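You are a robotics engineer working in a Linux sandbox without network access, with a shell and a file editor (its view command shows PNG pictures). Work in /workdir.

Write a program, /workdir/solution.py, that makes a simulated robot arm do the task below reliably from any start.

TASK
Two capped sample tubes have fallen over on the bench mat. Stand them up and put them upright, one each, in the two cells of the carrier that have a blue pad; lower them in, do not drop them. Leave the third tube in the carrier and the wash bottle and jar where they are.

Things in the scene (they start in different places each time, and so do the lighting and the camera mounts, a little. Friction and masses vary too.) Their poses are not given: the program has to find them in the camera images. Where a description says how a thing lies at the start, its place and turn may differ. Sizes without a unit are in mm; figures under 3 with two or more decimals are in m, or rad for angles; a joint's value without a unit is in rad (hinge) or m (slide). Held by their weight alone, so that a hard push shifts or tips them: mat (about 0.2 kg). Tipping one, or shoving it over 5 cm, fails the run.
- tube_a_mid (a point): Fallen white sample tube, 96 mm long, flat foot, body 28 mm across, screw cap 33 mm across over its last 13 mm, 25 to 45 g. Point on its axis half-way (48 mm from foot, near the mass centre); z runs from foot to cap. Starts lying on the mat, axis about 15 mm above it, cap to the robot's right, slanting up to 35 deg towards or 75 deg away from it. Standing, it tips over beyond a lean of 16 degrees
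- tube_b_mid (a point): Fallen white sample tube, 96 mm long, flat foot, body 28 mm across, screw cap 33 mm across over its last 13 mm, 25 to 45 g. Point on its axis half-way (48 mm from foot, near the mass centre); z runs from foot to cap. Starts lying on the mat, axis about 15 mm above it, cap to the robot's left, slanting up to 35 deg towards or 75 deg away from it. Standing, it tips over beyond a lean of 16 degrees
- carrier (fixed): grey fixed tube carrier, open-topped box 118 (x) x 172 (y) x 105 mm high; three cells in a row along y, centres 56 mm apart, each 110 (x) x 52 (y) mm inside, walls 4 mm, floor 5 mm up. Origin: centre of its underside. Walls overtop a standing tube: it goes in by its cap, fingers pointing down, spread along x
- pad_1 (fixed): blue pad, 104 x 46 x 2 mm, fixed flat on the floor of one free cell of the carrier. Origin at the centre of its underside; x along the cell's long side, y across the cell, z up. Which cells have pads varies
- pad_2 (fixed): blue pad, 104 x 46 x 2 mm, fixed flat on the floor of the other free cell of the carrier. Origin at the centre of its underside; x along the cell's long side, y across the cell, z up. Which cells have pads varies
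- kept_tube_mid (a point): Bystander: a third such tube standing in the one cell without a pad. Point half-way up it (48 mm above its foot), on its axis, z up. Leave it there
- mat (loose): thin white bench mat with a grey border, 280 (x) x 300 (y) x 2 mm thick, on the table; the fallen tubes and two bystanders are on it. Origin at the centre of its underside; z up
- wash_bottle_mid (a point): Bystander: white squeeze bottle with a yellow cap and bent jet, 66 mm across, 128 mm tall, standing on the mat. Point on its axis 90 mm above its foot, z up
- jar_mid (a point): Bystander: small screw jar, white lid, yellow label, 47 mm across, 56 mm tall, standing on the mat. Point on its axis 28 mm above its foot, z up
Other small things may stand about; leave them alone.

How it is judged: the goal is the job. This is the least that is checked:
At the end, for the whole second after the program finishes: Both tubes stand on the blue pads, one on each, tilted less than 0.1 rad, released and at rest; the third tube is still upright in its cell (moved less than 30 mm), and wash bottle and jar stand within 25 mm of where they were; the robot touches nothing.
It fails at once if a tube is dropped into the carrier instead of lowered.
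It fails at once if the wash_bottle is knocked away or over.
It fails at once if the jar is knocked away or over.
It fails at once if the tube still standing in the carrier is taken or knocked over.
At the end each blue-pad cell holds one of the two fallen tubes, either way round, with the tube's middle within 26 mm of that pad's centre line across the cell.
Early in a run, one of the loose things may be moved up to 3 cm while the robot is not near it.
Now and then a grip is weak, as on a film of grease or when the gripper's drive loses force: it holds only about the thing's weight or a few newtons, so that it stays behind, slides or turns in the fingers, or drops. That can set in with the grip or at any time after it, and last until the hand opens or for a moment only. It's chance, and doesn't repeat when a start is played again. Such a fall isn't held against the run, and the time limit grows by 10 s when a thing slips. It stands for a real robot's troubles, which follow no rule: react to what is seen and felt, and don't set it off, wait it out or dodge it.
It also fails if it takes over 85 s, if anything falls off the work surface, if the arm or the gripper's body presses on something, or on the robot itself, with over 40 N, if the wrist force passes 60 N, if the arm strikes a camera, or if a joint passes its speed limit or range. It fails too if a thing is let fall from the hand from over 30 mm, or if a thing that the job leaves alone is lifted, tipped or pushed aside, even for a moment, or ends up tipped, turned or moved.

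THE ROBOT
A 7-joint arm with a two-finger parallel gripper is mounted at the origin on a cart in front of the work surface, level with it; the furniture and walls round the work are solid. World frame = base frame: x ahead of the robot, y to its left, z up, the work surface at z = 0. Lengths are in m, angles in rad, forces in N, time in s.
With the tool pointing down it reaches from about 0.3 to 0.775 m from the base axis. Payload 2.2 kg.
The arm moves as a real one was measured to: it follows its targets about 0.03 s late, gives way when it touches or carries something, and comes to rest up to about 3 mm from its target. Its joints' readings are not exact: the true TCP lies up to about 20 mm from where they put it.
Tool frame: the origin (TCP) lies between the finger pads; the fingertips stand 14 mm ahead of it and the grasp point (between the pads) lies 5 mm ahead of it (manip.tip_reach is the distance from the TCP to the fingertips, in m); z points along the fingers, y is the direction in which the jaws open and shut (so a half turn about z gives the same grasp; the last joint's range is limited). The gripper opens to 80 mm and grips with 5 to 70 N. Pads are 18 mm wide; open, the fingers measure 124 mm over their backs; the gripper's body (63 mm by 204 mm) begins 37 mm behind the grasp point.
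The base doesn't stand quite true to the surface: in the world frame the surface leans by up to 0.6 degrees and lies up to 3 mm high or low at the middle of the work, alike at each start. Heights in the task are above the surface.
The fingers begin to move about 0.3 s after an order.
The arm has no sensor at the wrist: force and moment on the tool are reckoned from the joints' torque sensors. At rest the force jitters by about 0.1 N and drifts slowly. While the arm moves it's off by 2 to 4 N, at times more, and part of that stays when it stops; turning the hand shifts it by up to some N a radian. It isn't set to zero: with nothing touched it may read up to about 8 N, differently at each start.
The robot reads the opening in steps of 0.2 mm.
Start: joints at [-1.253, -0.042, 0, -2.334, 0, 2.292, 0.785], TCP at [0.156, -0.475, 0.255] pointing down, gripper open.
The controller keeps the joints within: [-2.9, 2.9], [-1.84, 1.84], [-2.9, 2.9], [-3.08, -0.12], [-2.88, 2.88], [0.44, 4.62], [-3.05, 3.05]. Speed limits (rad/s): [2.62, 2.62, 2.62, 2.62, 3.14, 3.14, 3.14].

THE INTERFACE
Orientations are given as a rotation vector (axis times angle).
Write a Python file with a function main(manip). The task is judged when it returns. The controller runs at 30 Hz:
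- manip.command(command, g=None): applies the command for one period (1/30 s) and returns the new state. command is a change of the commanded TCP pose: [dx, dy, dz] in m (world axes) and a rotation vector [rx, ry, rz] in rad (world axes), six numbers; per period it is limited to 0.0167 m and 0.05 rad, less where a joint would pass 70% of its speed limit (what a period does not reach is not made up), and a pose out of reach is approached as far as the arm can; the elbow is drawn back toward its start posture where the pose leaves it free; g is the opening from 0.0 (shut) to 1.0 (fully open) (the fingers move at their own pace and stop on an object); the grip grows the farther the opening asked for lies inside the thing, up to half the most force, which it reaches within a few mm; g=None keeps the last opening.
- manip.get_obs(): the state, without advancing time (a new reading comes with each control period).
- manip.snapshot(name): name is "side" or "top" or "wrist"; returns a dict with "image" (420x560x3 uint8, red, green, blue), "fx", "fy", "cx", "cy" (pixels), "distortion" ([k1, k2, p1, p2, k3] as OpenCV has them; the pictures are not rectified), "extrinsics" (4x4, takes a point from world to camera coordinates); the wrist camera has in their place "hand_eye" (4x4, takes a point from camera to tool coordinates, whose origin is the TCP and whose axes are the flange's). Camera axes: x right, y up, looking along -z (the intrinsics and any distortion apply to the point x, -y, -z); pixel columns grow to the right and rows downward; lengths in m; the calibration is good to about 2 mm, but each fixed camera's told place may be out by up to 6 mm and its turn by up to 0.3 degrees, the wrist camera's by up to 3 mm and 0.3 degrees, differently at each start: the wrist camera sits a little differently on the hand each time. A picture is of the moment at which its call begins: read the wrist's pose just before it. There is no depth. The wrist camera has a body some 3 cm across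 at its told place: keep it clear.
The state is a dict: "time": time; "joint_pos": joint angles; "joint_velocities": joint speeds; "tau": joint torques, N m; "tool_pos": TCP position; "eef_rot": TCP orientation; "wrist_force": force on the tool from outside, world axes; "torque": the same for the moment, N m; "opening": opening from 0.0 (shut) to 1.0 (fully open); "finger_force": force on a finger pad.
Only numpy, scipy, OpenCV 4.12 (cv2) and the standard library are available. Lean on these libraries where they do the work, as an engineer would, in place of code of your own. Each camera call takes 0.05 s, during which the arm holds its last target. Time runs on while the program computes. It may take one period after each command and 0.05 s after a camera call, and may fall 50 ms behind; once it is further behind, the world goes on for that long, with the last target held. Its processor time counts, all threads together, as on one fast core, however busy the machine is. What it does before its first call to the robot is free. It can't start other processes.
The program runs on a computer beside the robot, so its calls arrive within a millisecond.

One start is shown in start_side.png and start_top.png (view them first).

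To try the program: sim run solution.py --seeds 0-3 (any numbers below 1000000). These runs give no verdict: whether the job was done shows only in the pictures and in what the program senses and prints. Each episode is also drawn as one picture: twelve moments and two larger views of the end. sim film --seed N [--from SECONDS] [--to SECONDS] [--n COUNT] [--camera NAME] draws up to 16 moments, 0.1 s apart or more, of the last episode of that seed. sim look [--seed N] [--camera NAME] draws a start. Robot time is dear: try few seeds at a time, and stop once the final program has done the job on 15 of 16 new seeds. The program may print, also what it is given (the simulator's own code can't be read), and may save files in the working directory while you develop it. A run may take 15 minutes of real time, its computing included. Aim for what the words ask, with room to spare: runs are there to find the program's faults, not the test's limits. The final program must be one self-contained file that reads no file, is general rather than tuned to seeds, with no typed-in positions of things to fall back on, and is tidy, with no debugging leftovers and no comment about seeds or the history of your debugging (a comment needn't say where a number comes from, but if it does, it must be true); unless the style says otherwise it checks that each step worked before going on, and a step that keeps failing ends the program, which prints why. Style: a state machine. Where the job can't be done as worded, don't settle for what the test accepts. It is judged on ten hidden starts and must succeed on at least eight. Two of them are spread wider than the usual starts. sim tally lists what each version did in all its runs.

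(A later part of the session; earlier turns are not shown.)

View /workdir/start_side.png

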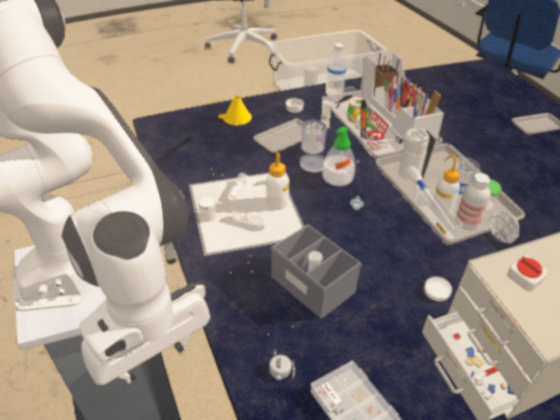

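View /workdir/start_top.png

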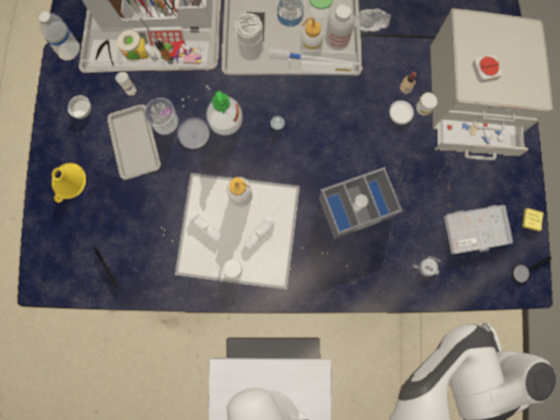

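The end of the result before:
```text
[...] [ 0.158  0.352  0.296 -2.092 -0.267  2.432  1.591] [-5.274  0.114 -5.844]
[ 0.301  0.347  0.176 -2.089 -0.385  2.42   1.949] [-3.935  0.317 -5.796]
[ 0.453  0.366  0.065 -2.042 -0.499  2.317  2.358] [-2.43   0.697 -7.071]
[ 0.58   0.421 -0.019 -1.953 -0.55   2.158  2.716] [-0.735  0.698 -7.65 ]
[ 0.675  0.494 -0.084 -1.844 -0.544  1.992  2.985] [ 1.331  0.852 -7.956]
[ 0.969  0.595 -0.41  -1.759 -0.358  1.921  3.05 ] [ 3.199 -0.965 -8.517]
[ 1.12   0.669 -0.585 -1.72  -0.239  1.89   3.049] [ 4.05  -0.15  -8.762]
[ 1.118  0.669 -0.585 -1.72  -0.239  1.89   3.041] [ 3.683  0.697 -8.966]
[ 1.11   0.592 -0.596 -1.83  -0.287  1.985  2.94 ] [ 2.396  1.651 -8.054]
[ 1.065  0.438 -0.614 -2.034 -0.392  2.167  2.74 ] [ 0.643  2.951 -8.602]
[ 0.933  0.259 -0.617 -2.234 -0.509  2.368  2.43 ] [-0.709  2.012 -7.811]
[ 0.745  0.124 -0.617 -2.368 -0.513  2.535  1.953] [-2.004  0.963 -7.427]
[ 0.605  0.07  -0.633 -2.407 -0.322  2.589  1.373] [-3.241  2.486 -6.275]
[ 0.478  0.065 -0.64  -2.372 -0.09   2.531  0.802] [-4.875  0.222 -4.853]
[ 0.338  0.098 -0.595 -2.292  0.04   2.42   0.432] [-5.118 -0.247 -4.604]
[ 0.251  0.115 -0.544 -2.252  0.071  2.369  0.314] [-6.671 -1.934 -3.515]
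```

```bash
cd /workdir; cat > dev/t3.py <<'E'
exec(open('src/a_base.py').read())
import pickle,glob
np.set_printoptions(precision=3,suppress=True,linewidth=150)
A=[];b=[]
for f in sorted(glob.glob('data/p1_*')):
    D,L=pickle.load(open(f,'rb'))
    Q=np.array([l[2]['joint_pos'] for l in L])
    for i in list(range(3,145))+list(range(200,len(Q)-2)):
        fr=link_frames(Q[i]);ax=fr[:7,:3,2];o=fr[:,:3,3]
        J=np.c_[np.cross(ax,o[7]-o[:7]),ax].T; n=np.linalg.svd(J)[2][-1]; n*=np.sign(n[2])
        A.append(n*(START_JOINTS-Q[i]));b.append(n@(Q[i+1]-Q[i-1])*15)
        if f.endswith('570_0.pkl') and i%6==0: print(i,Q[i],n,round(b[-1],3),A[-1].sum().round(3))
A=np.array(A);b=np.array(b);w=np.linalg.lstsq(A,b,rcond=None)[0];print(w,b.std(),(A@w-b).std())
E
python3 dev/t3.py
```

```text
6 [-1.243 -0.058  0.011 -2.353  0.004  2.297  0.772] [-0.707 -0.     0.704  0.     0.054 -0.    -0.04 ] -0.01 -0.001
12 [-1.202 -0.136  0.041 -2.43   0.027  2.316  0.743] [-0.7   -0.004  0.696  0.001  0.129 -0.002 -0.096] -0.019 -0.0
18 [-1.133 -0.234  0.083 -2.521  0.07   2.339  0.701] [-0.681 -0.012  0.679  0.003  0.22  -0.011 -0.165] -0.046 -0.004
24 [-1.027 -0.338  0.133 -2.603  0.126  2.359  0.666] [-0.65  -0.027  0.653  0.008  0.311 -0.026 -0.232] -0.081 -0.012
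30 [-0.895 -0.416  0.189 -2.654  0.185  2.381  0.644] [-0.62  -0.044  0.628  0.013  0.374 -0.046 -0.278] -0.13 -0.013
36 [-0.754 -0.445  0.249 -2.661  0.23   2.412  0.639] [-0.605 -0.061  0.612  0.017  0.404 -0.06  -0.298] -0.171 0.001
42 [-0.63  -0.429  0.306 -2.628  0.25   2.452  0.64 ] [-0.604 -0.074  0.607  0.019  0.409 -0.063 -0.299] -0.191 0.032
48 [-0.537 -0.363  0.356 -2.56   0.244  2.493  0.645] [-0.622 -0.077  0.62   0.017  0.38  -0.054 -0.275] -0.207 0.084
54 [-0.47  -0.291  0.389 -2.485  0.206  2.523  0.658] [-0.645 -0.072  0.639  0.013  0.334 -0.039 -0.24 ] -0.22 0.15
60 [-0.422 -0.232  0.4   -2.424  0.165  2.54   0.672] [-0.665 -0.062  0.658  0.009  0.283 -0.026 -0.202] -0.205 0.215
66 [-0.393 -0.207  0.39  -2.399  0.14   2.544  0.685] [-0.673 -0.055  0.666  0.007  0.257 -0.02  -0.183] -0.209 0.261
72 [-0.364 -0.206  0.359 -2.399  0.13   2.544  0.691] [-0.674 -0.05   0.667  0.006  0.254 -0.018 -0.181] -0.218 0.307
78 [-0.337 -0.165  0.356 -2.394  0.092  2.541  0.74 ] [-0.685 -0.041  0.681  0.004  0.208 -0.011 -0.148] -0.261 0.357
84 [-0.3   -0.03   0.377 -2.345 -0.002  2.533  0.863] [-0.706 -0.008  0.706 -0.     0.039  0.    -0.028] -0.159 0.409
90 [-0.239  0.137  0.378 -2.259 -0.1    2.5    0.993] [-0.691  0.038  0.692  0.003 -0.168 -0.01   0.118] -0.129 0.392
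96 [-0.163  0.285  0.349 -2.161 -0.152  2.458  1.073] [-0.65   0.069  0.657  0.009 -0.308 -0.027  0.212] -0.197 0.352
102 [-0.113  0.347  0.318 -2.11  -0.159  2.435  1.093] [-0.632  0.073  0.643  0.01  -0.352 -0.033  0.239] -0.166 0.359
108 [-0.091  0.338  0.294 -2.11  -0.149  2.431  1.088] [-0.636  0.066  0.648  0.009 -0.342 -0.03   0.233] -0.213 0.404
114 [-0.057  0.335  0.26  -2.114 -0.151  2.444  1.139] [-0.638  0.058  0.648  0.009 -0.34  -0.03   0.231] -0.178 0.441
120 [ 0.016  0.321  0.199 -2.134 -0.207  2.477  1.317] [-0.643  0.044  0.65   0.013 -0.332 -0.039  0.226] -0.135 0.486
126 [ 0.113  0.313  0.115 -2.148 -0.309  2.5    1.59 ] [-0.646  0.027  0.653  0.018 -0.323 -0.057  0.218] -0.111 0.531
132 [ 0.226  0.313  0.024 -2.149 -0.437  2.489  1.927] [-0.65   0.01   0.66   0.023 -0.306 -0.078  0.203] -0.099 0.588
138 [ 0.336  0.325 -0.055 -2.124 -0.548  2.418  2.267] [-0.651 -0.006  0.671  0.026 -0.286 -0.098  0.184] -0.084 0.65
144 [ 0.429  0.359 -0.112 -2.074 -0.611  2.311  2.564] [-0.645 -0.02   0.677  0.028 -0.283 -0.118  0.176] -0.066 0.678
204 [ 0.365  0.248 -0.426 -2.232 -0.592  2.584  1.966] [-0.659 -0.067  0.667  0.027 -0.275 -0.09   0.181] 0.011 1.016
210 [ 0.215  0.237 -0.38  -2.234 -0.433  2.642  1.53 ] [-0.658 -0.056  0.657  0.023 -0.296 -0.064  0.202] -0.03 0.973
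216 [ 0.063  0.24  -0.312 -2.198 -0.245  2.629  1.091] [-0.656 -0.047  0.654  0.014 -0.306 -0.037  0.211] 0.007 0.951
222 [-0.094  0.274 -0.241 -2.107 -0.075  2.54   0.66 ] [-0.648 -0.042  0.658  0.004 -0.314 -0.013  0.214] 0.102 0.929
228 [-0.222  0.323 -0.187 -1.989  0.013  2.418  0.351] [-0.636 -0.038  0.667 -0.001 -0.322  0.002  0.214] 0.1 0.891
234 [-0.298  0.368 -0.155 -1.893  0.043  2.322  0.178] [-0.623 -0.036  0.672 -0.003 -0.334  0.009  0.216] 0.096 0.861
240 [-0.331  0.388 -0.137 -1.851  0.048  2.283  0.124] [-0.617 -0.033  0.675 -0.003 -0.34   0.01   0.217] 0.072 0.837
[-0.051  2.175  0.472  8.535 -0.2   -2.481  0.042] 0.21474152064637766 0.0845519618334323
```

```bash
cd /workdir; cat > dev/t3.py <<'E'
src=open('src/a_base.py').read().replace("pull = (START_JOINTS - joints)[..., None] * (1 - np.exp(-elbow_rate * seconds))","pull=((START_JOINTS-joints)*seconds)[...,None]")
exec(src)
import pickle,glob
from scipy.optimize import least_squares
np.set_printoptions(precision=3,suppress=True,linewidth=150)
Ts=[];Qs=[]
for f in sorted(glob.glob('data/p1_*')):
    D,L=pickle.load(open(f,'rb'))
    Qs.append([l[2]['joint_pos'] for l in L[:138]])
Qs=np.array(Qs).swapaxes(0,1);Ts=link_frames(Qs)[...,7,:,:]
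def res(w):
    q=Qs[0];e=[]
    for T in Ts: q=follow(q,T,w/30);e.append(q)
    return (np.array(e)-Qs).ravel()
for m in ([0,0,1,0,0,0,0],[0,1,1,1,1,1,1],[0,1,1,1,1,1,0],[0,1,1,1,0,0,0],[0,0,1,0,1,0,0]):
    r=least_squares(lambda k:res(k*np.array(m)),[1]);print(m,r.x,r.fun.std(),abs(r.fun).max())
r=least_squares(res,np.ones(7)*.3);print(r.x,r.fun.std(),abs(r.fun).max())
E
python3 dev/t3.py
```

```text
[0, 0, 1, 0, 0, 0, 0] [0.864] 0.0073629337387067 0.03704196980324431
[0, 1, 1, 1, 1, 1, 1] [0.54] 0.01389331958684562 0.06928860313480761
[0, 1, 1, 1, 1, 1, 0] [0.553] 0.016878716214060178 0.0761794421028848
[0, 1, 1, 1, 0, 0, 0] [0.728] 0.011445316775314985 0.056624456030821446
[0, 0, 1, 0, 1, 0, 0] [0.613] 0.01303670232760884 0.06570838107641486
[ 0.028 -0.27   0.708  5.056  0.617 -5.454 -0.12 ] 0.0023881800192306767 0.013149196229168825
```

```bash
cd /workdir; python3 - <<'E'
s=open('src/a_base.py').read()
s=s.replace("    elbow_rate = 1.0\n","").replace("pull = (START_JOINTS - joints)[..., None] * (1 - np.exp(-elbow_rate * seconds))","pull = np.zeros(joints.shape + (1,))\n    pull[..., 2, 0] = -joints[..., 2] * (1 - np.exp(-ELBOW_RETURN * seconds))")
s=s.replace("START_JOINTS = np.array([-1.253, -0.042, 0, -2.334, 0, 2.292, 0.785])\n","ELBOW_RETURN = 0.86  # 1/s, the measured rate at which the controller draws the third joint to zero\n")
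open('src/a_base.py','w').write(s)
E
cat > src/b_vision.py <<'E'
# ---------------------------------------------------------------- pictures

class View:
    """A picture and the pose of the camera that took it."""

    def __init__(self, shot, camera=None):
        self.image = shot["image"]
        self.focal = np.array([shot["fx"], shot["fy"]])
        self.centre = np.array([shot["cx"], shot["cy"]])
        self.distortion = shot["distortion"]
        self.place(np.linalg.inv(shot["extrinsics"]) if camera is None else camera)

    def place(self, camera):
        self.axes = camera[:3, :3] * [1, -1, -1]
        self.eye = camera[:3, 3]

    def project(self, points):
        """Pixels of points; cv2.projectPoints also builds Jacobians, too slow for the searches."""
        k1, k2, p1, p2, k3 = self.distortion
        x, y, z = ((points - self.eye).reshape(-1, 3) @ self.axes).T
        z = np.maximum(z, 1e-3)
        x, y = x / z, y / z
        r2 = np.minimum(x * x + y * y, 1.2)
        gain = 1 + r2 * (k1 + r2 * (k2 + r2 * k3)) + 2 * (p1 * y + p2 * x)
        pixels = np.stack([x * gain + p2 * r2, y * gain + p1 * r2], -1) * self.focal + self.centre
        return pixels.reshape(points.shape[:-1] + (2,))

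    def sees(self, points):
        pixels = self.project(points)
        return ((pixels > 2) & (pixels < np.array(self.image.shape[1::-1]) - 3)).all(-1)

    def sample(self, picture, points):
        """Values of a picture at an array (rows, columns, 3) of points."""
        pixels = self.project(points).astype(np.float32)
        return cv2.remap(picture, pixels, None, cv2.INTER_LINEAR, borderMode=cv2.BORDER_REPLICATE)

    @cached_property
    def brightness(self):
        """Logarithm of the red channel, in which the bench and the pads are darkest."""
        return np.log(self.image[..., 0].astype(np.float32) + 20)

    @cached_property
    def gradients(self):
        smooth = cv2.GaussianBlur(self.image.astype(np.float32), (0, 0), 0.7)
        gx, gy = cv2.Scharr(smooth, -1, 1, 0) / 32, cv2.Scharr(smooth, -1, 0, 1) / 32
        mean = np.full((1, 3), 1 / 3)
        xx, yy, xy = (cv2.transform(g, mean) for g in (gx * gx, gy * gy, gx * gy))
        return np.dstack([xx - yy, 2 * xy]), (xx + yy)[..., None] + 1e-6

    def edge_field(self, blur):
        """Edge directions as double-angle vectors, whose length saturates with the contrast."""
        doubled, energy = self.gradients
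        return cv2.GaussianBlur(doubled / (energy + 2.5 * np.sqrt(energy) + 1), (0, 0), blur)

    def edge_match(self, field, points, tangents):
        """From -1 to 1: how clearly an edge runs through each point along its tangent."""
        pixels = self.project(points)
        dx, dy = np.moveaxis(self.project(points + 1e-4 * tangents) - pixels, -1, 0)
        found = cv2.remap(field, pixels.astype(np.float32), None, cv2.INTER_LINEAR)
        along = found[..., 0] * (dy * dy - dx * dx) - found[..., 1] * 2 * dx * dy
        return along / (dx * dx + dy * dy + 1e-12)


def level_grid(centre, half, step):
    """A horizontal square of points, rows along x and columns along y."""
    ticks = np.arange(-round(half / step), round(half / step) + 1) * step
    return np.asarray(centre) + np.stack(np.meshgrid(ticks, ticks, [0], indexing="ij"), -1)[:, :, 0]


def moved(picture, rows, columns):
    return np.roll(picture, (-rows, -columns), (0, 1))


def box_mean(picture, rows, columns):
    return cv2.blur(picture, (columns, rows))


def sweep(plan_view, yaws, score):
    """Scores (yaw, row, column) of a filter that expects its thing to lie along the rows."""
    size = plan_view.shape[:2]
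    scores = []
    for yaw in yaws:
        turn = cv2.getRotationMatrix2D(((size[0] - 1) / 2,) * 2, -np.degrees(yaw), 1)
        turned = score(cv2.warpAffine(plan_view, turn, size, borderMode=cv2.BORDER_REPLICATE), yaw)
        scores.append(cv2.warpAffine(turned, cv2.invertAffineTransform(turn), size))
    return np.array(scores)


def best_place(scores, grid, yaws):
    k, i, j = np.unravel_index(scores.argmax(), scores.shape)
    return np.array([*grid[i, j, :2], yaws[k]]), scores[k, i, j]


def climb(view, score, start, spread, blurs=(3, 2, 1.3, 0.8, 0.6), count=120):
    """Maximises score(edge field, parameter rows) by coarse-to-fine random search."""
    random = np.random.default_rng(0)
    best, spread = np.atleast_2d(start), np.asarray(spread, float)
    for blur in blurs:
        field = view.edge_field(blur)
        for _ in range(2):
            steps = spread * random.uniform(-1, 1, (count, len(spread)))
            trials = np.vstack([best, best[np.arange(count) % len(best)] + steps])
            scores = score(field, trials)
            best = trials[np.argsort(-scores)[:6]]
            spread = spread * 0.68
    return best[0], scores.max()


# ---------------------------------------------------------------- mat, carrier and bystanders

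def find_mat(top):
    """(x, y, yaw) of the mat, a bright rectangle in dark surroundings, or None."""
    def score(bright, _):
        inner, outer = box_mean(bright, 57, 61), box_mean(bright, 63, 67)
        return inner - (outer * 63 * 67 - inner * 57 * 61) / (63 * 67 - 57 * 61)

    bright = np.clip((top.image.min(2).astype(np.float32) - 70) / 60, 0, 1)
    grid, yaws = level_grid((0.55, 0, MAT_TOP), 0.65, 0.005), np.radians(np.arange(-60, 61, 2))
    place, quality = best_place(sweep(top.sample(bright, grid), yaws, score), grid, yaws)
    return place if quality > 0.45 else None


def pad_colour(view):
    red, green, blue = cv2.split(cv2.blur(view.image.astype(np.float32), (3, 3)) + 5)
    return np.clip(np.minimum(green / red, blue / green) - 1.15, 0, 0.3) / 0.3


def find_carrier(top):
    """(x, y, yaw) of the carrier, a ladder of thin bright lines near pad blue, or None."""
    def score(flat, _):
        walls = flat - np.maximum(moved(flat, 0, 3), moved(flat, 0, -3))
        sides = flat - np.maximum(moved(flat, 3, 0), moved(flat, -3, 0))
        walls = box_mean(np.clip(walls, -0.1, 0.2), 57, 1)
        sides = box_mean(np.clip(sides, -0.1, 0.2), 2, 85)
        return (sum(moved(walls, 0, j) for j in (-42, -14, 14, 42))
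                + moved(sides, 29, 0) + moved(sides, -28, 0)) / 6

    grid = level_grid((0.5, 0, CARRIER_TOP), 0.55, 0.004)
    blue = cv2.erode(top.sample(pad_colour(top), grid), np.ones((3, 3)))
    blue[np.linalg.norm(grid[..., :2], axis=-1) > 0.82] = 0
    near = grid.reshape(-1, 3)[cv2.GaussianBlur(blue, (0, 0), 15).argmax()]
    grid, yaws = level_grid(near, 0.2, 0.002), np.radians(np.arange(-90, 90, 2))
    place, quality = best_place(sweep(top.sample(top.brightness, grid), yaws, score), grid, yaws)
    return place if quality > 0.04 else None


def cell_centre(carrier, cell, height):
    return apply(flat_frame(carrier), np.array([[0, cell * CELL_PITCH, height]]))[0]


def find_padded_cells(view, carrier):
    """The cells through whose mouths pad blue is seen."""
    blue, mouth = pad_colour(view), level_grid((0, 0, 0), 1, 0.1) * [0.05, 0.022, 0]
    shares = [view.sample(blue, apply(flat_frame(carrier), mouth + (0, y, CARRIER_TOP))).mean()
              for y in CELL_PITCH * np.array(CELLS)]
    return [cell for cell, share in zip(CELLS, shares) if share > 0.06]


RING = heading(np.linspace(0, 2 * np.pi, 36, endpoint=False))


def circle_score(view, field, centres, radius):
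    return view.edge_match(field, centres[:, None] + radius * RING, np.cross(UP, RING)).mean(1)


def find_jar(view, mat, bottle):
    """Centre of the jar's lid, the best circle of its size over the mat, or None."""
    def score(field, centres):
        return circle_score(view, field, centres, JAR_RADIUS)

    spots = level_grid((*mat[:2], JAR_TOP), 0.2, 0.004).reshape(-1, 3)
    apart = np.linalg.norm((spots - bottle)[:, :2], axis=1) > JAR_RADIUS + BOTTLE_RADIUS
    spots = spots[inside(spots, mat, MAT_HALF) & apart]
    spots = spots[np.argsort(-score(view.edge_field(1.5), spots))[:6]]
    centre, quality = climb(view, score, spots, (0.003, 0.003, 0.008), (1.3, 0.8))
    return centre, quality


def yellow_colour(view):
    red, green, blue = cv2.split(cv2.blur(view.image.astype(np.float32), (3, 3)))
    return ((red > 2 * blue + 15) & (green > 1.3 * blue + 5)).astype(np.uint8)


def find_bottle(view, mat):
    """Centre of the wash bottle's cap, the widest yellow patch over the mat, or None."""
    grid = level_grid((*mat[:2], BOTTLE_TOP - 0.01), 0.22, 0.002)
    depth = 0.002 * cv2.distanceTransform(view.sample(yellow_colour(view), grid), cv2.DIST_L2, 5)
    depth[~inside(grid, mat, MAT_HALF + 0.01)] = 0
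    return grid[depth > 0.9 * depth.max()].mean(0) if depth.max() > 0.01 else None


# ---------------------------------------------------------------- tubes

@dataclass
class Tube:
    mid: np.ndarray
    axis: np.ndarray  # from foot to cap
    quality: float = 0.0

    @property
    def yaw(self):
        return np.arctan2(self.axis[1], self.axis[0])

    @property
    def top(self):
        return self.mid + TUBE_HALF * self.axis


def tube_edges():
    """Rows of (height from the middle, radius, angle from the camera, is a rim, weight)."""
    rows = []
    shoulder = TUBE_HALF - CAP_LENGTH
    for side in (-1.48, 1.48):
        for height in np.linspace(-0.045, shoulder - 0.004, 12):
            rows += [(height, BODY_RADIUS, side, 0, 1.3), (height, 0.0175, side, 0, -0.5)]
    for height, angle in product((0.003, 0.0065, 0.010), np.linspace(-1.48, 1.48, 8)):
        rows.append((shoulder + height, CAP_RADIUS - 0.0003, angle, 0, 1))
    for angle in np.linspace(-1.1, 1.1, 7):
        rows += [(TUBE_HALF, CAP_RADIUS - 0.001, angle, 1, 1), (shoulder, CAP_RADIUS, angle, 1, 1),
                 (-TUBE_HALF, BODY_RADIUS, angle, 1, 1),
                 (-TUBE_HALF, BODY_RADIUS, angle + np.pi, 1, 0.7),
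                 (TUBE_HALF, CAP_RADIUS - 0.001, angle + np.pi, 1, 0.7)]
    return np.array(rows)


TUBE_EDGES = tube_edges()


def tube_score(view, field, mids, axes):
    """How well the sides, rims and cap ribs of each supposed tube match the picture's edges."""
    height, radius, angle, rim, weight = TUBE_EDGES.T
    across = unit(np.cross(axes, view.eye - mids))
    frames = np.stack([np.cross(across, axes), across, axes], 1)
    points = np.c_[radius * np.cos(angle), radius * np.sin(angle), height] @ frames
    tangents = np.c_[-rim * np.sin(angle), rim * np.cos(angle), 1 - rim] @ frames
    return view.edge_match(field, mids[:, None] + points, tangents) @ weight / weight.clip(0).sum()


def fit_lying_tube(view, guess, reach, turn):
    """The lying tube that fits best within about reach (m) and turn (rad) of a guess."""
    def axes(yaws):
        return unit(heading(yaws) + LYING_SLOPE * UP)

    def score(field, rows):
        return tube_score(view, field, rows[:, :3], axes(rows[:, 3]))

    row, quality = climb(view, score, [*guess.mid, guess.yaw], (reach, reach, 0, turn))
    return Tube(row[:3], axes(row[3]), quality)


def find_lying_tubes(view, mat, centre, half, tries):
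    """Lying tubes, best first: bands of lengthwise shading, each checked against the 3D model."""
    def score(field, yaw):
        along = -field[..., 0] * np.cos(2 * yaw, dtype="f4") - field[..., 1] * np.sin(2 * yaw, dtype="f4")
        along = box_mean(along, 23, 5)
        parts = [moved(along, i, j) for i in (-12, 12) for j in (-5, 5)]
        return np.min(parts, 0) + np.mean(parts, 0)

    grid = level_grid((*centre[:2], LYING_HEIGHT + MAT_TOP), half + 0.06, 0.002)
    doubled, energy = view.gradients
    faint = cv2.GaussianBlur(doubled / (energy + 1.5), (0, 0), 1)
    field = -np.dstack([view.edge_match(faint, grid, heading(yaw)) for yaw in (0, np.pi / 4)])
    yaws = np.radians(np.arange(0, 180, 6))
    scores = sweep(field.astype(np.float32), yaws, score)
    tubes = []
    for _ in range(tries):
        (x, y, yaw), q = best_place(scores, grid, yaws)
        mid = np.array([x, y, LYING_HEIGHT + MAT_TOP * inside(np.array([x, y]), mat, MAT_HALF)])
        scores[:, inside(grid, np.array([x, y, yaw]), (0.07, 0.025))] = 0
        fits = [fit_lying_tube(view, Tube(mid, heading(yaw + flip)), 0.012, 0.15)
                for flip in (0, np.pi)]
        DBG.append((round(float(q),2),[round(float(f.quality),2) for f in fits]))
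        tubes.append(max(fits, key=lambda tube: tube.quality))
    return sorted(tubes, key=lambda tube: -tube.quality)
DBG=[]

# ---------------------------------------------------------------- calibration

def outline(segments, height, count):
    """Points along segments ((x0, y0), (x1, y1)) and the directions to their left."""
    share = np.linspace(0.06, 0.94, count)[:, None]
    ends = [(np.array([*a, height]), np.array([*b, height])) for a, b in segments]
    return (np.vstack([a + share * (b - a) for a, b in ends]),
            np.repeat([np.cross(UP, unit(b - a)) for a, b in ends], count, 0))


def rectangle(x, y):
    corners = [(x, y), (-x, y), (-x, -y), (x, -y)]
    return list(zip(corners, corners[1:] + corners[:1]))


RIM_X, RIM_Y = CARRIER_HALF - WALL / 2
DIVIDERS = [((-RIM_X, y), (RIM_X, y)) for y in (-CELL_PITCH / 2, CELL_PITCH / 2)]
MAT_OUTLINE = outline(rectangle(*MAT_HALF), MAT_TOP, 30)
CARRIER_OUTLINE = outline(rectangle(RIM_X, RIM_Y) + DIVIDERS, CARRIER_TOP - 0.001, 16)


class Calibration:
    """Iterated Kalman filter for the arm's errors and the places of the mat and the carrier."""
    JOINTS, BASE, MOUNT, PASSING = slice(0, 7), slice(7, 13), slice(13, 19), slice(19, 25)
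    MAT, CARRIER = slice(25, 28), slice(28, 31)
    PASSING_SIGMA = np.repeat([0.001, 0.002], 3)  # camera pose error of a single picture

    def __init__(self, mat, carrier):
        self.state = np.r_[np.zeros(25), mat, carrier]
        sigma = np.r_[[0.008] * 7, 1e-4, 1e-4, 0.004, 0.006, 0.006, 1e-4, [0.002] * 3, [0.003] * 3,
                      self.PASSING_SIGMA, [0.004, 0.004, 0.02] * 2]
        self.covariance = np.diag(sigma ** 2)
        for axis in (0, 1):  # the top camera's own error is common to both landmarks
            both = [self.MAT.start + axis, self.CARRIER.start + axis]
            self.covariance[np.ix_(both, both)] += 0.004 ** 2

    @property
    def mat(self):
        return self.state[self.MAT]

    @property
    def carrier(self):
        return self.state[self.CARRIER]

    def tool(self, joints, state=None):
        """The tool's true pose in the bench frame, given the joint readings."""
        state = self.state if state is None else state
        base = transform(*np.split(state[..., self.BASE], 2, -1))
        return base @ link_frames(joints + state[..., self.JOINTS])[..., 7, :, :]

    def mount(self, hand_eye, state=None):
        """The wrist camera's pose in the tool frame."""
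        state = self.state if state is None else state
        return hand_eye @ transform(*np.split(state[..., self.MOUNT], 2, -1))

    def camera(self, joints, hand_eye, state):
        passing = transform(*np.split(state[..., self.PASSING], 2, -1))
        return self.tool(joints, state) @ self.mount(hand_eye, state) @ passing

    def register(self, shot, joints, landmarks):
        """Learns from the landmarks (MAT, CARRIER) in a wrist picture; returns its View."""
        self.state[self.PASSING] = 0
        self.covariance[self.PASSING] = self.covariance[:, self.PASSING] = 0
        self.covariance[self.PASSING, self.PASSING] = np.diag(self.PASSING_SIGMA ** 2)
        view = View(shot, self.camera(joints, shot["hand_eye"], self.state))
        view.landmarks = [landmark for landmark in landmarks
                          if self.update(view, joints, shot["hand_eye"], landmark)]
        return view

    def update(self, view, joints, hand_eye, landmark):
        """Fits one landmark's lines, and keeps the result only if enough of them are met."""
        points, lefts = MAT_OUTLINE if landmark == self.MAT else CARRIER_OUTLINE
        state, prior = self.state, np.linalg.inv(self.covariance)
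        nudges = 1e-5 * np.eye(len(state) + 1, len(state), -1)
        for slide, reach in ((0.03, 0.006), (0, 0.005), (0, 0.003), (0, 0.002)):
            frames = flat_frame((state + nudges)[:, landmark])
            cameras = self.camera(joints, hand_eye, state + nudges)
            view.place(cameras[0])
            normals = lefts @ frames[0, :3, :3].T
            hits, clear = self.trace(view, landmark, apply(frames[0], points), normals, slide)
            # A hit and its line span a plane through the camera; the model point belongs in it.
            rays = hits - view.eye
            planes = unit(np.cross(rays, np.cross(UP, normals))) @ cameras[0, :3, :3]
            planes *= view.focal[0] / np.linalg.norm(rays, axis=1, keepdims=True)
            misses = (apply(np.linalg.inv(cameras) @ frames, points) * planes).sum(-1)[:, clear]
            slopes = (misses[1:] - misses[0]).T / 1e-5
            target = slopes @ (state - self.state) - misses[0]
            left = misses[0]
            for scale in (20, 6, 2, 1) if slide else (2, 1, 0.7):
                weighted = slopes.T / (1 + (left / scale) ** 2)
                information = prior + weighted @ slopes
                step = np.linalg.solve(information, weighted @ target)
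                left = slopes @ step - target
            state = self.state + step
        met = (np.abs(left) < 1.5).sum()
        DBG.append((int(met),int(clear.sum()),int(view.sees(hits).sum()),round(float(step @ prior @ step),1),round(float(np.median(abs(left))),2) if met else 0))
        good = met >= max(20, 0.4 * view.sees(hits).sum()) and step @ prior @ step < 60
        if good:
            self.state, self.covariance = state, np.linalg.inv(information)
        view.place(self.camera(joints, hand_eye, self.state))
        return good

    def trace(self, view, landmark, points, normals, slide, reach=0.004):
        """Where the landmark's lines cross the normals, after sliding it as a whole to fit."""
        step = 0.0005
        offsets = np.arange(-110, 111) * step
        probes = points[:, None] + offsets[:, None] * normals[:, None]
        profile = view.sample(view.brightness, probes)
        if landmark == self.MAT:
            profile = box_mean(profile, 1, 5)
            strength = moved(profile, 0, 3) - moved(profile, 0, -3)
            least = 0.3
        else:
            sides = np.array([moved(box_mean(profile, 1, 3), 0, j) for j in (-6, 6)])
            strength = box_mean(profile, 1, 7) - (sides.max(0) + sides.mean(0)) / 2
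            least = 0.06
        strength *= cv2.erode(view.sees(probes).astype(np.uint8), np.ones((1, 15)))
        rows = np.arange(len(points))
        shifts = level_grid((0, 0, 0), slide, 0.002).reshape(-1, 3)
        columns = np.rint((shifts @ normals.T - offsets[0]) / step).astype(int)
        votes = box_mean(cv2.dilate(np.clip(strength, 0, 3 * least), np.ones((1, 7))), 1, 7)
        columns = columns[votes[rows, columns].sum(1).argmax()]
        strength[np.abs(offsets - offsets[columns, None]) > reach] = 0
        return probes[rows, strength.argmax(1)], strength.max(1) > least


E
cat > dev/draw.py <<'E'
def line(im,v,P,col,closed=False):
    cv2.polylines(im,[np.clip(v.project(np.asarray(P))*16,-1e6,1e6).astype(np.int32)],closed,col,1,cv2.LINE_AA,4)
def draw_tube(im,v,t,col=(255,0,255)):
    c=unit(np.cross(t.axis,v.eye-t.mid));n=np.cross(c,t.axis);a=np.linspace(0,6.283,30)[:,None]
    for h,r in((-.048,.014),(.035,.0165),(.048,.0165)): line(im,v,t.mid+h*t.axis+r*(np.cos(a)*c+np.sin(a)*n),col)
    for s in(-1,1): line(im,v,[t.mid+h*t.axis+s*.014*c for h in(-.048,.035)],col)
def draw_marks(im,v,cal):
    for pl,(P,_) in((cal.mat,MAT_OUTLINE),(cal.carrier,CARRIER_OUTLINE)):
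        for u in v.project(apply(flat_frame(pl),P)): cv2.circle(im,tuple(int(x) for x in np.clip(u*16,-1e6,1e6)),16,(0,255,0),-1,cv2.LINE_AA,4)
def montage(ims,n,name):
    ims=ims+[ims[0]*0]*(-len(ims)%n)
    cv2.imwrite(name,np.vstack([np.hstack(ims[i:i+n]) for i in range(0,len(ims),n)]))
E
cat > dev/t4.py <<'E'
for f in('src/a_base.py','src/b_vision.py','dev/draw.py'): exec(open(f).read())
import pickle,glob,time
np.set_printoptions(precision=1,suppress=True,linewidth=170)
ims=[]
for f in sorted(glob.glob('data/p1_*')):
    D,L=pickle.load(open(f,'rb'));top=View(D[0][3]);print(f)
    cal=Calibration(find_mat(top),find_carrier(top))
    for k in(5,2,3,4):
        tag,_,o,s=D[k];t=time.time();DBG.clear()
        v=cal.register(s,o['joint_pos'],[cal.CARRIER if k==5 else cal.MAT]);t1=time.time()
        im=s['image'][...,::-1].copy()
        if k==5: DBG.append(find_padded_cells(v,cal.carrier))
        else:
            T=find_lying_tubes(v,cal.mat,cal.mat,.16,4 if k==2 else 2)
            for x in T[:2]: draw_tube(im,v,x); DBG.append(np.r_[x.mid[:2]*1e3,np.degrees(x.yaw)])
        if k==2:
            b=find_bottle(v,cal.mat);j,q=find_jar(v,cal.mat,b);DBG.append((round(q,2),j*1e3,(b-find_bottle(top,cal.mat))*1e3))
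            line(im,v,j+JAR_RADIUS*RING,(0,0,255),True);line(im,v,b+.022*RING,(0,0,255),True);line(im,v,b*[1,1,0]+.033*RING,(0,0,255),True)
        print(' ',tag,round(t1-t,2),round(time.time()-t1,2),(cal.tool(o['joint_pos'])[:3,3]-o['tool_pos'])*1e3,*DBG)
        draw_marks(im,v,cal);ims.append(im)
    print(cal.state[:19]*1e3)
montage(ims[:16],4,'pics/m.png');montage(ims[16:],4,'pics/m2.png')
E
python3 dev/t4.py
```

View /workdir/pics/m.png

```text
data/p1_455_190.pkl
  car 0.02 0.0 [-6.7 -6.  -9.7] (93, 96, 96, 5.3, 0.02) [0, 1]
  survey 0.02 0.36 [ 0.2 -7.9 -9.9] (112, 116, 120, 0.6, 0.01) (0.85, [0.29, 0.23]) (0.72, [0.22, 0.23]) (0.55, [0.13, 0.12]) (0.43, [0.27, 0.3]) [444.8 120.9 -63.5] [420.9 281.9  95.7] (np.float64(0.76), array([350.6, 214.5,  43.7]), array([1.5, 1.6, 0. ]))
  b0 0.02 0.17 [-2.4 -7.7 -9.7] (39, 39, 54, 1.0, 0.01) (0.51, [0.36, 0.21]) (0.46, [0.18, 0.19]) [420.1 283.3  96.8] [361.4 279.7 -95.5]
  b45 0.02 0.18 [  1.  -11.   -8.3] (55, 58, 85, 2.4, 0.05) (0.54, [0.21, 0.15]) (0.41, [0.22, 0.39]) [444.3 123.8 -63.6] [419.2 286.   96.4]
[ -9.3  10.2  -1.4 -10.5   1.1  -1.9   1.   -0.   -0.    0.4   0.4   4.1  -0.   -0.3  -0.8  -0.6   1.1   0.1  -0.2]
data/p1_455_245.pkl
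  car 0.02 0.0 [-6.4 -9.  -1.4] (52, 73, 96, 6.3, 0.06) [0, 1]
  survey 0.02 0.36 [ 1.8 -5.1 -9.3] (112, 112, 120, 16.7, 0.03) (1.09, [0.34, 0.31]) (0.74, [0.24, 0.3]) (0.47, [0.15, 0.13]) (0.43, [0.14, 0.17]) [404.5 332.8  81.6] [465.1 181.7 -36.5] (np.float64(0.76), array([554.7, 253.5,  44.5]), array([-4.3,  3.8,  0. ]))
  b0 0.03 0.17 [  1.6  -7.  -11.2] (44, 46, 54, 6.4, 0.06) (0.75, [0.35, 0.27]) (0.46, [0.13, 0.15]) [407.8 333.1  80. ] [ 391.6  458.5 -147.9]
  b45 0.02 0.18 [ 3.5 -9.7 -9.9] (67, 70, 89, 7.6, 0.02) (0.9, [0.32, 0.23]) (0.5, [0.21, 0.3]) [404.4 336.1  84.2] [466.9 185.2 -38.2]
[-16.9   4.6  -0.9 -10.7  11.3  -0.8  -0.2  -0.   -0.    2.4 -16.    1.7  -0.   -2.1   0.2  -0.7  -1.7   2.2   0.5]
data/p1_460_145.pkl
  car 0.02 0.01 [-3.1  1.8 -9.5] (77, 94, 95, 5.3, 0.06) [-1, 1]
  survey 0.02 0.36 [ -0.7  -0.4 -10.8] (113, 114, 120, 3.2, 0.01) (0.58, [0.27, 0.25]) (0.56, [0.21, 0.2]) (0.53, [0.26, 0.26]) (0.49, [0.31, 0.35]) [496.7  70.8 -30.7] [300.5 179.2 107.9] (np.float64(0.64), array([552.9, 163.9,  49.7]), array([ 0.1, -5.5,  0. ]))
  b0 0.02 0.17 [ -4.3  -0.1 -10.3] (36, 38, 50, 0.6, 0.02) (0.55, [0.42, 0.31]) (0.46, [0.22, 0.18]) [447.7 210.5  63.1] [312.7 199.   85.8]
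  b45 0.02 0.17 [-1.9 -4.2 -8.1] (49, 55, 79, 1.3, 0.03) (0.53, [0.38, 0.31]) (0.48, [0.21, 0.29]) [446.9 209.6  62.9] [494.6  70.4 -30.6]
[ 1.3  9.5 -0.9 -7.   1.1 -0.2  2.6 -0.   0.  -1.8  1.   3.2  0.  -1.4 -0.1 -1.  -0.7 -1.8 -1.2]
data/p1_470_115.pkl
  car 0.02 0.01 [-1.8  1.4  1.8] (45, 61, 94, 1.7, 0.05) [0, 1]
  survey 0.02 0.34 [-4.7  2.1 -6.9] (111, 112, 120, 21.1, 0.09) (1.07, [0.36, 0.36]) (0.87, [0.32, 0.39]) (0.6, [0.22, 0.26]) (0.45, [0.1, 0.13]) [470.5  40.8 -58.7] [440.  182.8  50. ] (np.float64(0.69), array([569.3, 126.3,  46.6]), array([-0.9,  5.3, -0. ]))
  b0 0.02 0.2 [-5.6 -1.  -7.4] (40, 47, 53, 1.4, 0.03) (0.92, [0.45, 0.41]) (0.49, [0.23, 0.16]) [454.1 197.4  50.2] [318.1  22.   53.3]
  b45 0.02 0.15 [-5.5 -5.1 -6. ] (61, 65, 90, 14.9, 0.15) (0.8, [0.38, 0.3]) (0.71, [0.26, 0.33]) [454.7 197.3  49.4] [472.9  39.  -58.8]
[ -4.4   6.7  -0.3 -12.6  14.   -7.   -3.6  -0.   -0.    4.7 -18.4  -1.2  -0.   -3.6   0.9  -0.2   0.1   2.    0.6]
data/p1_485_185.pkl
  car 0.02 0.01 [-4.6 -2.6 -5.7] (88, 96, 96, 4.2, 0.07) [-1, 1]
  survey 0.02 0.35 [-2.2 -5.6 -9.6] (111, 112, 120, 5.4, 0.03) (0.72, [0.28, 0.33]) (0.65, [0.19, 0.18]) (0.5, [0.31, 0.23]) (0.46, [0.27, 0.22]) [458.  112.3 -74.3] [485.1 270.4  55.8] (np.float64(0.77), array([584.7, 176. ,  45.3]), array([2.3, 2.9, 0. ]))
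  b0 0.03 0.21 [-4.3 -5.3 -8.8] (43, 43, 52, 0.2, 0.01) (0.78, [0.34, 0.28]) (0.59, [0.19, 0.16]) [485.4 270.6  53.8] [329.6 114.4  56.8]
  b45 0.02 0.17 [-1.4 -8.6 -7.6] (52, 54, 85, 0.3, 0.04) (0.75, [0.34, 0.23]) (0.67, [0.25, 0.31]) [485.9 271.4  53.8] [458.1 114.  -74.3]
[ -7.    7.2   0.2 -10.    4.7  -3.7  -0.5  -0.   -0.   -1.    0.5   0.4  -0.    0.1  -0.3  -0.8   0.4  -1.2  -0.3]
data/p1_505_135.pkl
  car 0.02 0.01 [ -3.4  -3.  -10.4] (76, 85, 96, 4.2, 0.15) [0, 1]
  survey 0.02 0.4 [  0.2  -5.5 -10.6] (109, 113, 120, 3.1, 0.05) (0.85, [0.33, 0.35]) (0.81, [0.33, 0.35]) (0.5, [0.21, 0.22]) (0.39, [0.14, 0.19]) [ 490.2  234.5 -109.1] [458.8  70.2 -80.4] (np.float64(0.75), array([399.7, 169.5,  43.6]), array([-2.9, -1.2,  0. ]))
  b0 0.02 0.18 [ -2.   -5.5 -10.5] (40, 40, 44, 0.4, 0.01) (0.79, [0.39, 0.29]) (0.41, [0.2, 0.23]) [490.  237.5  68.3] [ 400.8  273.6 -107.6]
  b45 0.02 0.18 [-0.1 -9.7 -9. ] (62, 66, 90, 2.9, 0.02) (0.58, [0.25, 0.28]) (0.52, [0.19, 0.18]) [460.4  72.  -81.6] [489.6 238.2  70.4]
[-8.2  8.  -1.9 -9.5  2.  -0.7 -0.9  0.  -0.  -0.4  0.2  4.2 -0.  -1.9  0.4 -0.8  1.5 -0.9 -0.5]
data/p1_545_-5.pkl
  car 0.02 0.0 [-0.2 -3.8  3.2] (39, 50, 96, 2.0, 0.12) [-1, 0]
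  survey 0.02 0.34 [-2.2  0.8 -1.3] (110, 112, 120, 16.7, 0.08) (0.85, [0.39, 0.4]) (0.82, [0.35, 0.32]) (0.41, [0.19, 0.12]) (0.39, [0.11, 0.15]) [492.4  70.7 -87.6] [552.2 -58.4 152.7] (np.float64(0.72), array([640.2,  13.9,  51.3]), array([-9.9, -0.1,  0. ]))
  b0 0.02 0.17 [-1.1 -3.3 -3.8] (43, 45, 55, 22.3, 0.03) (0.6, [0.39, 0.3]) (0.34, [0.29, 0.21]) [498.   67.3  96.4] [425.8 -59.1  42.2]
  b45 0.02 0.17 [ 0.3 -2.3 -4.8] (59, 62, 89, 6.4, 0.25) (0.75, [0.48, 0.39]) (0.49, [0.28, 0.31]) [491.4  76.1  94.5] [559.6 -62.2 -25.2]
[ -2.7  -0.9  -4.2   1.6  10.  -10.2  -7.7   0.   -0.   -1.2  -9.5   6.6  -0.   -0.6  -0.3   2.4  -3.8   6.    3.2]
data/p1_570_0.pkl
  car 0.02 0.0 [-1.5  0.9  0.5] (48, 52, 96, 1.4, 0.03) [-1, 0]
  survey 0.02 0.34 [-4.3  0.9 -2.3] (84, 84, 120, 8.5, 0.05) (0.81, [0.34, 0.34]) (0.74, [0.33, 0.29]) (0.53, [0.18, 0.18]) (0.43, [0.25, 0.17]) [527.3  97.5  88.4] [535.2 -78.7  87.3] (np.float64(0.69), array([673. ,   3.7,  53.2]), array([-5.7,  8.4,  0. ]))
  b0 0.02 0.17 [-2.6 -3.8 -5.9] (40, 44, 54, 29.3, 0.05) (0.65, [0.42, 0.28]) (0.61, [0.21, 0.23]) [532.3  91.6  88.3] [465.3  92.  -86.3]
  b45 0.02 0.16 [-1.8 -3.4 -7.2] (53, 53, 96, 10.1, 0.03) (0.7, [0.37, 0.28]) (0.54, [0.35, 0.32]) [527.7 100.   88.2] [534.6 -75.2  85.1]
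[ -1.4   5.4  -6.6  -1.4  13.7  -7.2 -11.5  -0.    0.   -0.7 -12.5   3.3  -0.    1.4   0.    3.1   0.1   0.6   2.2]
```

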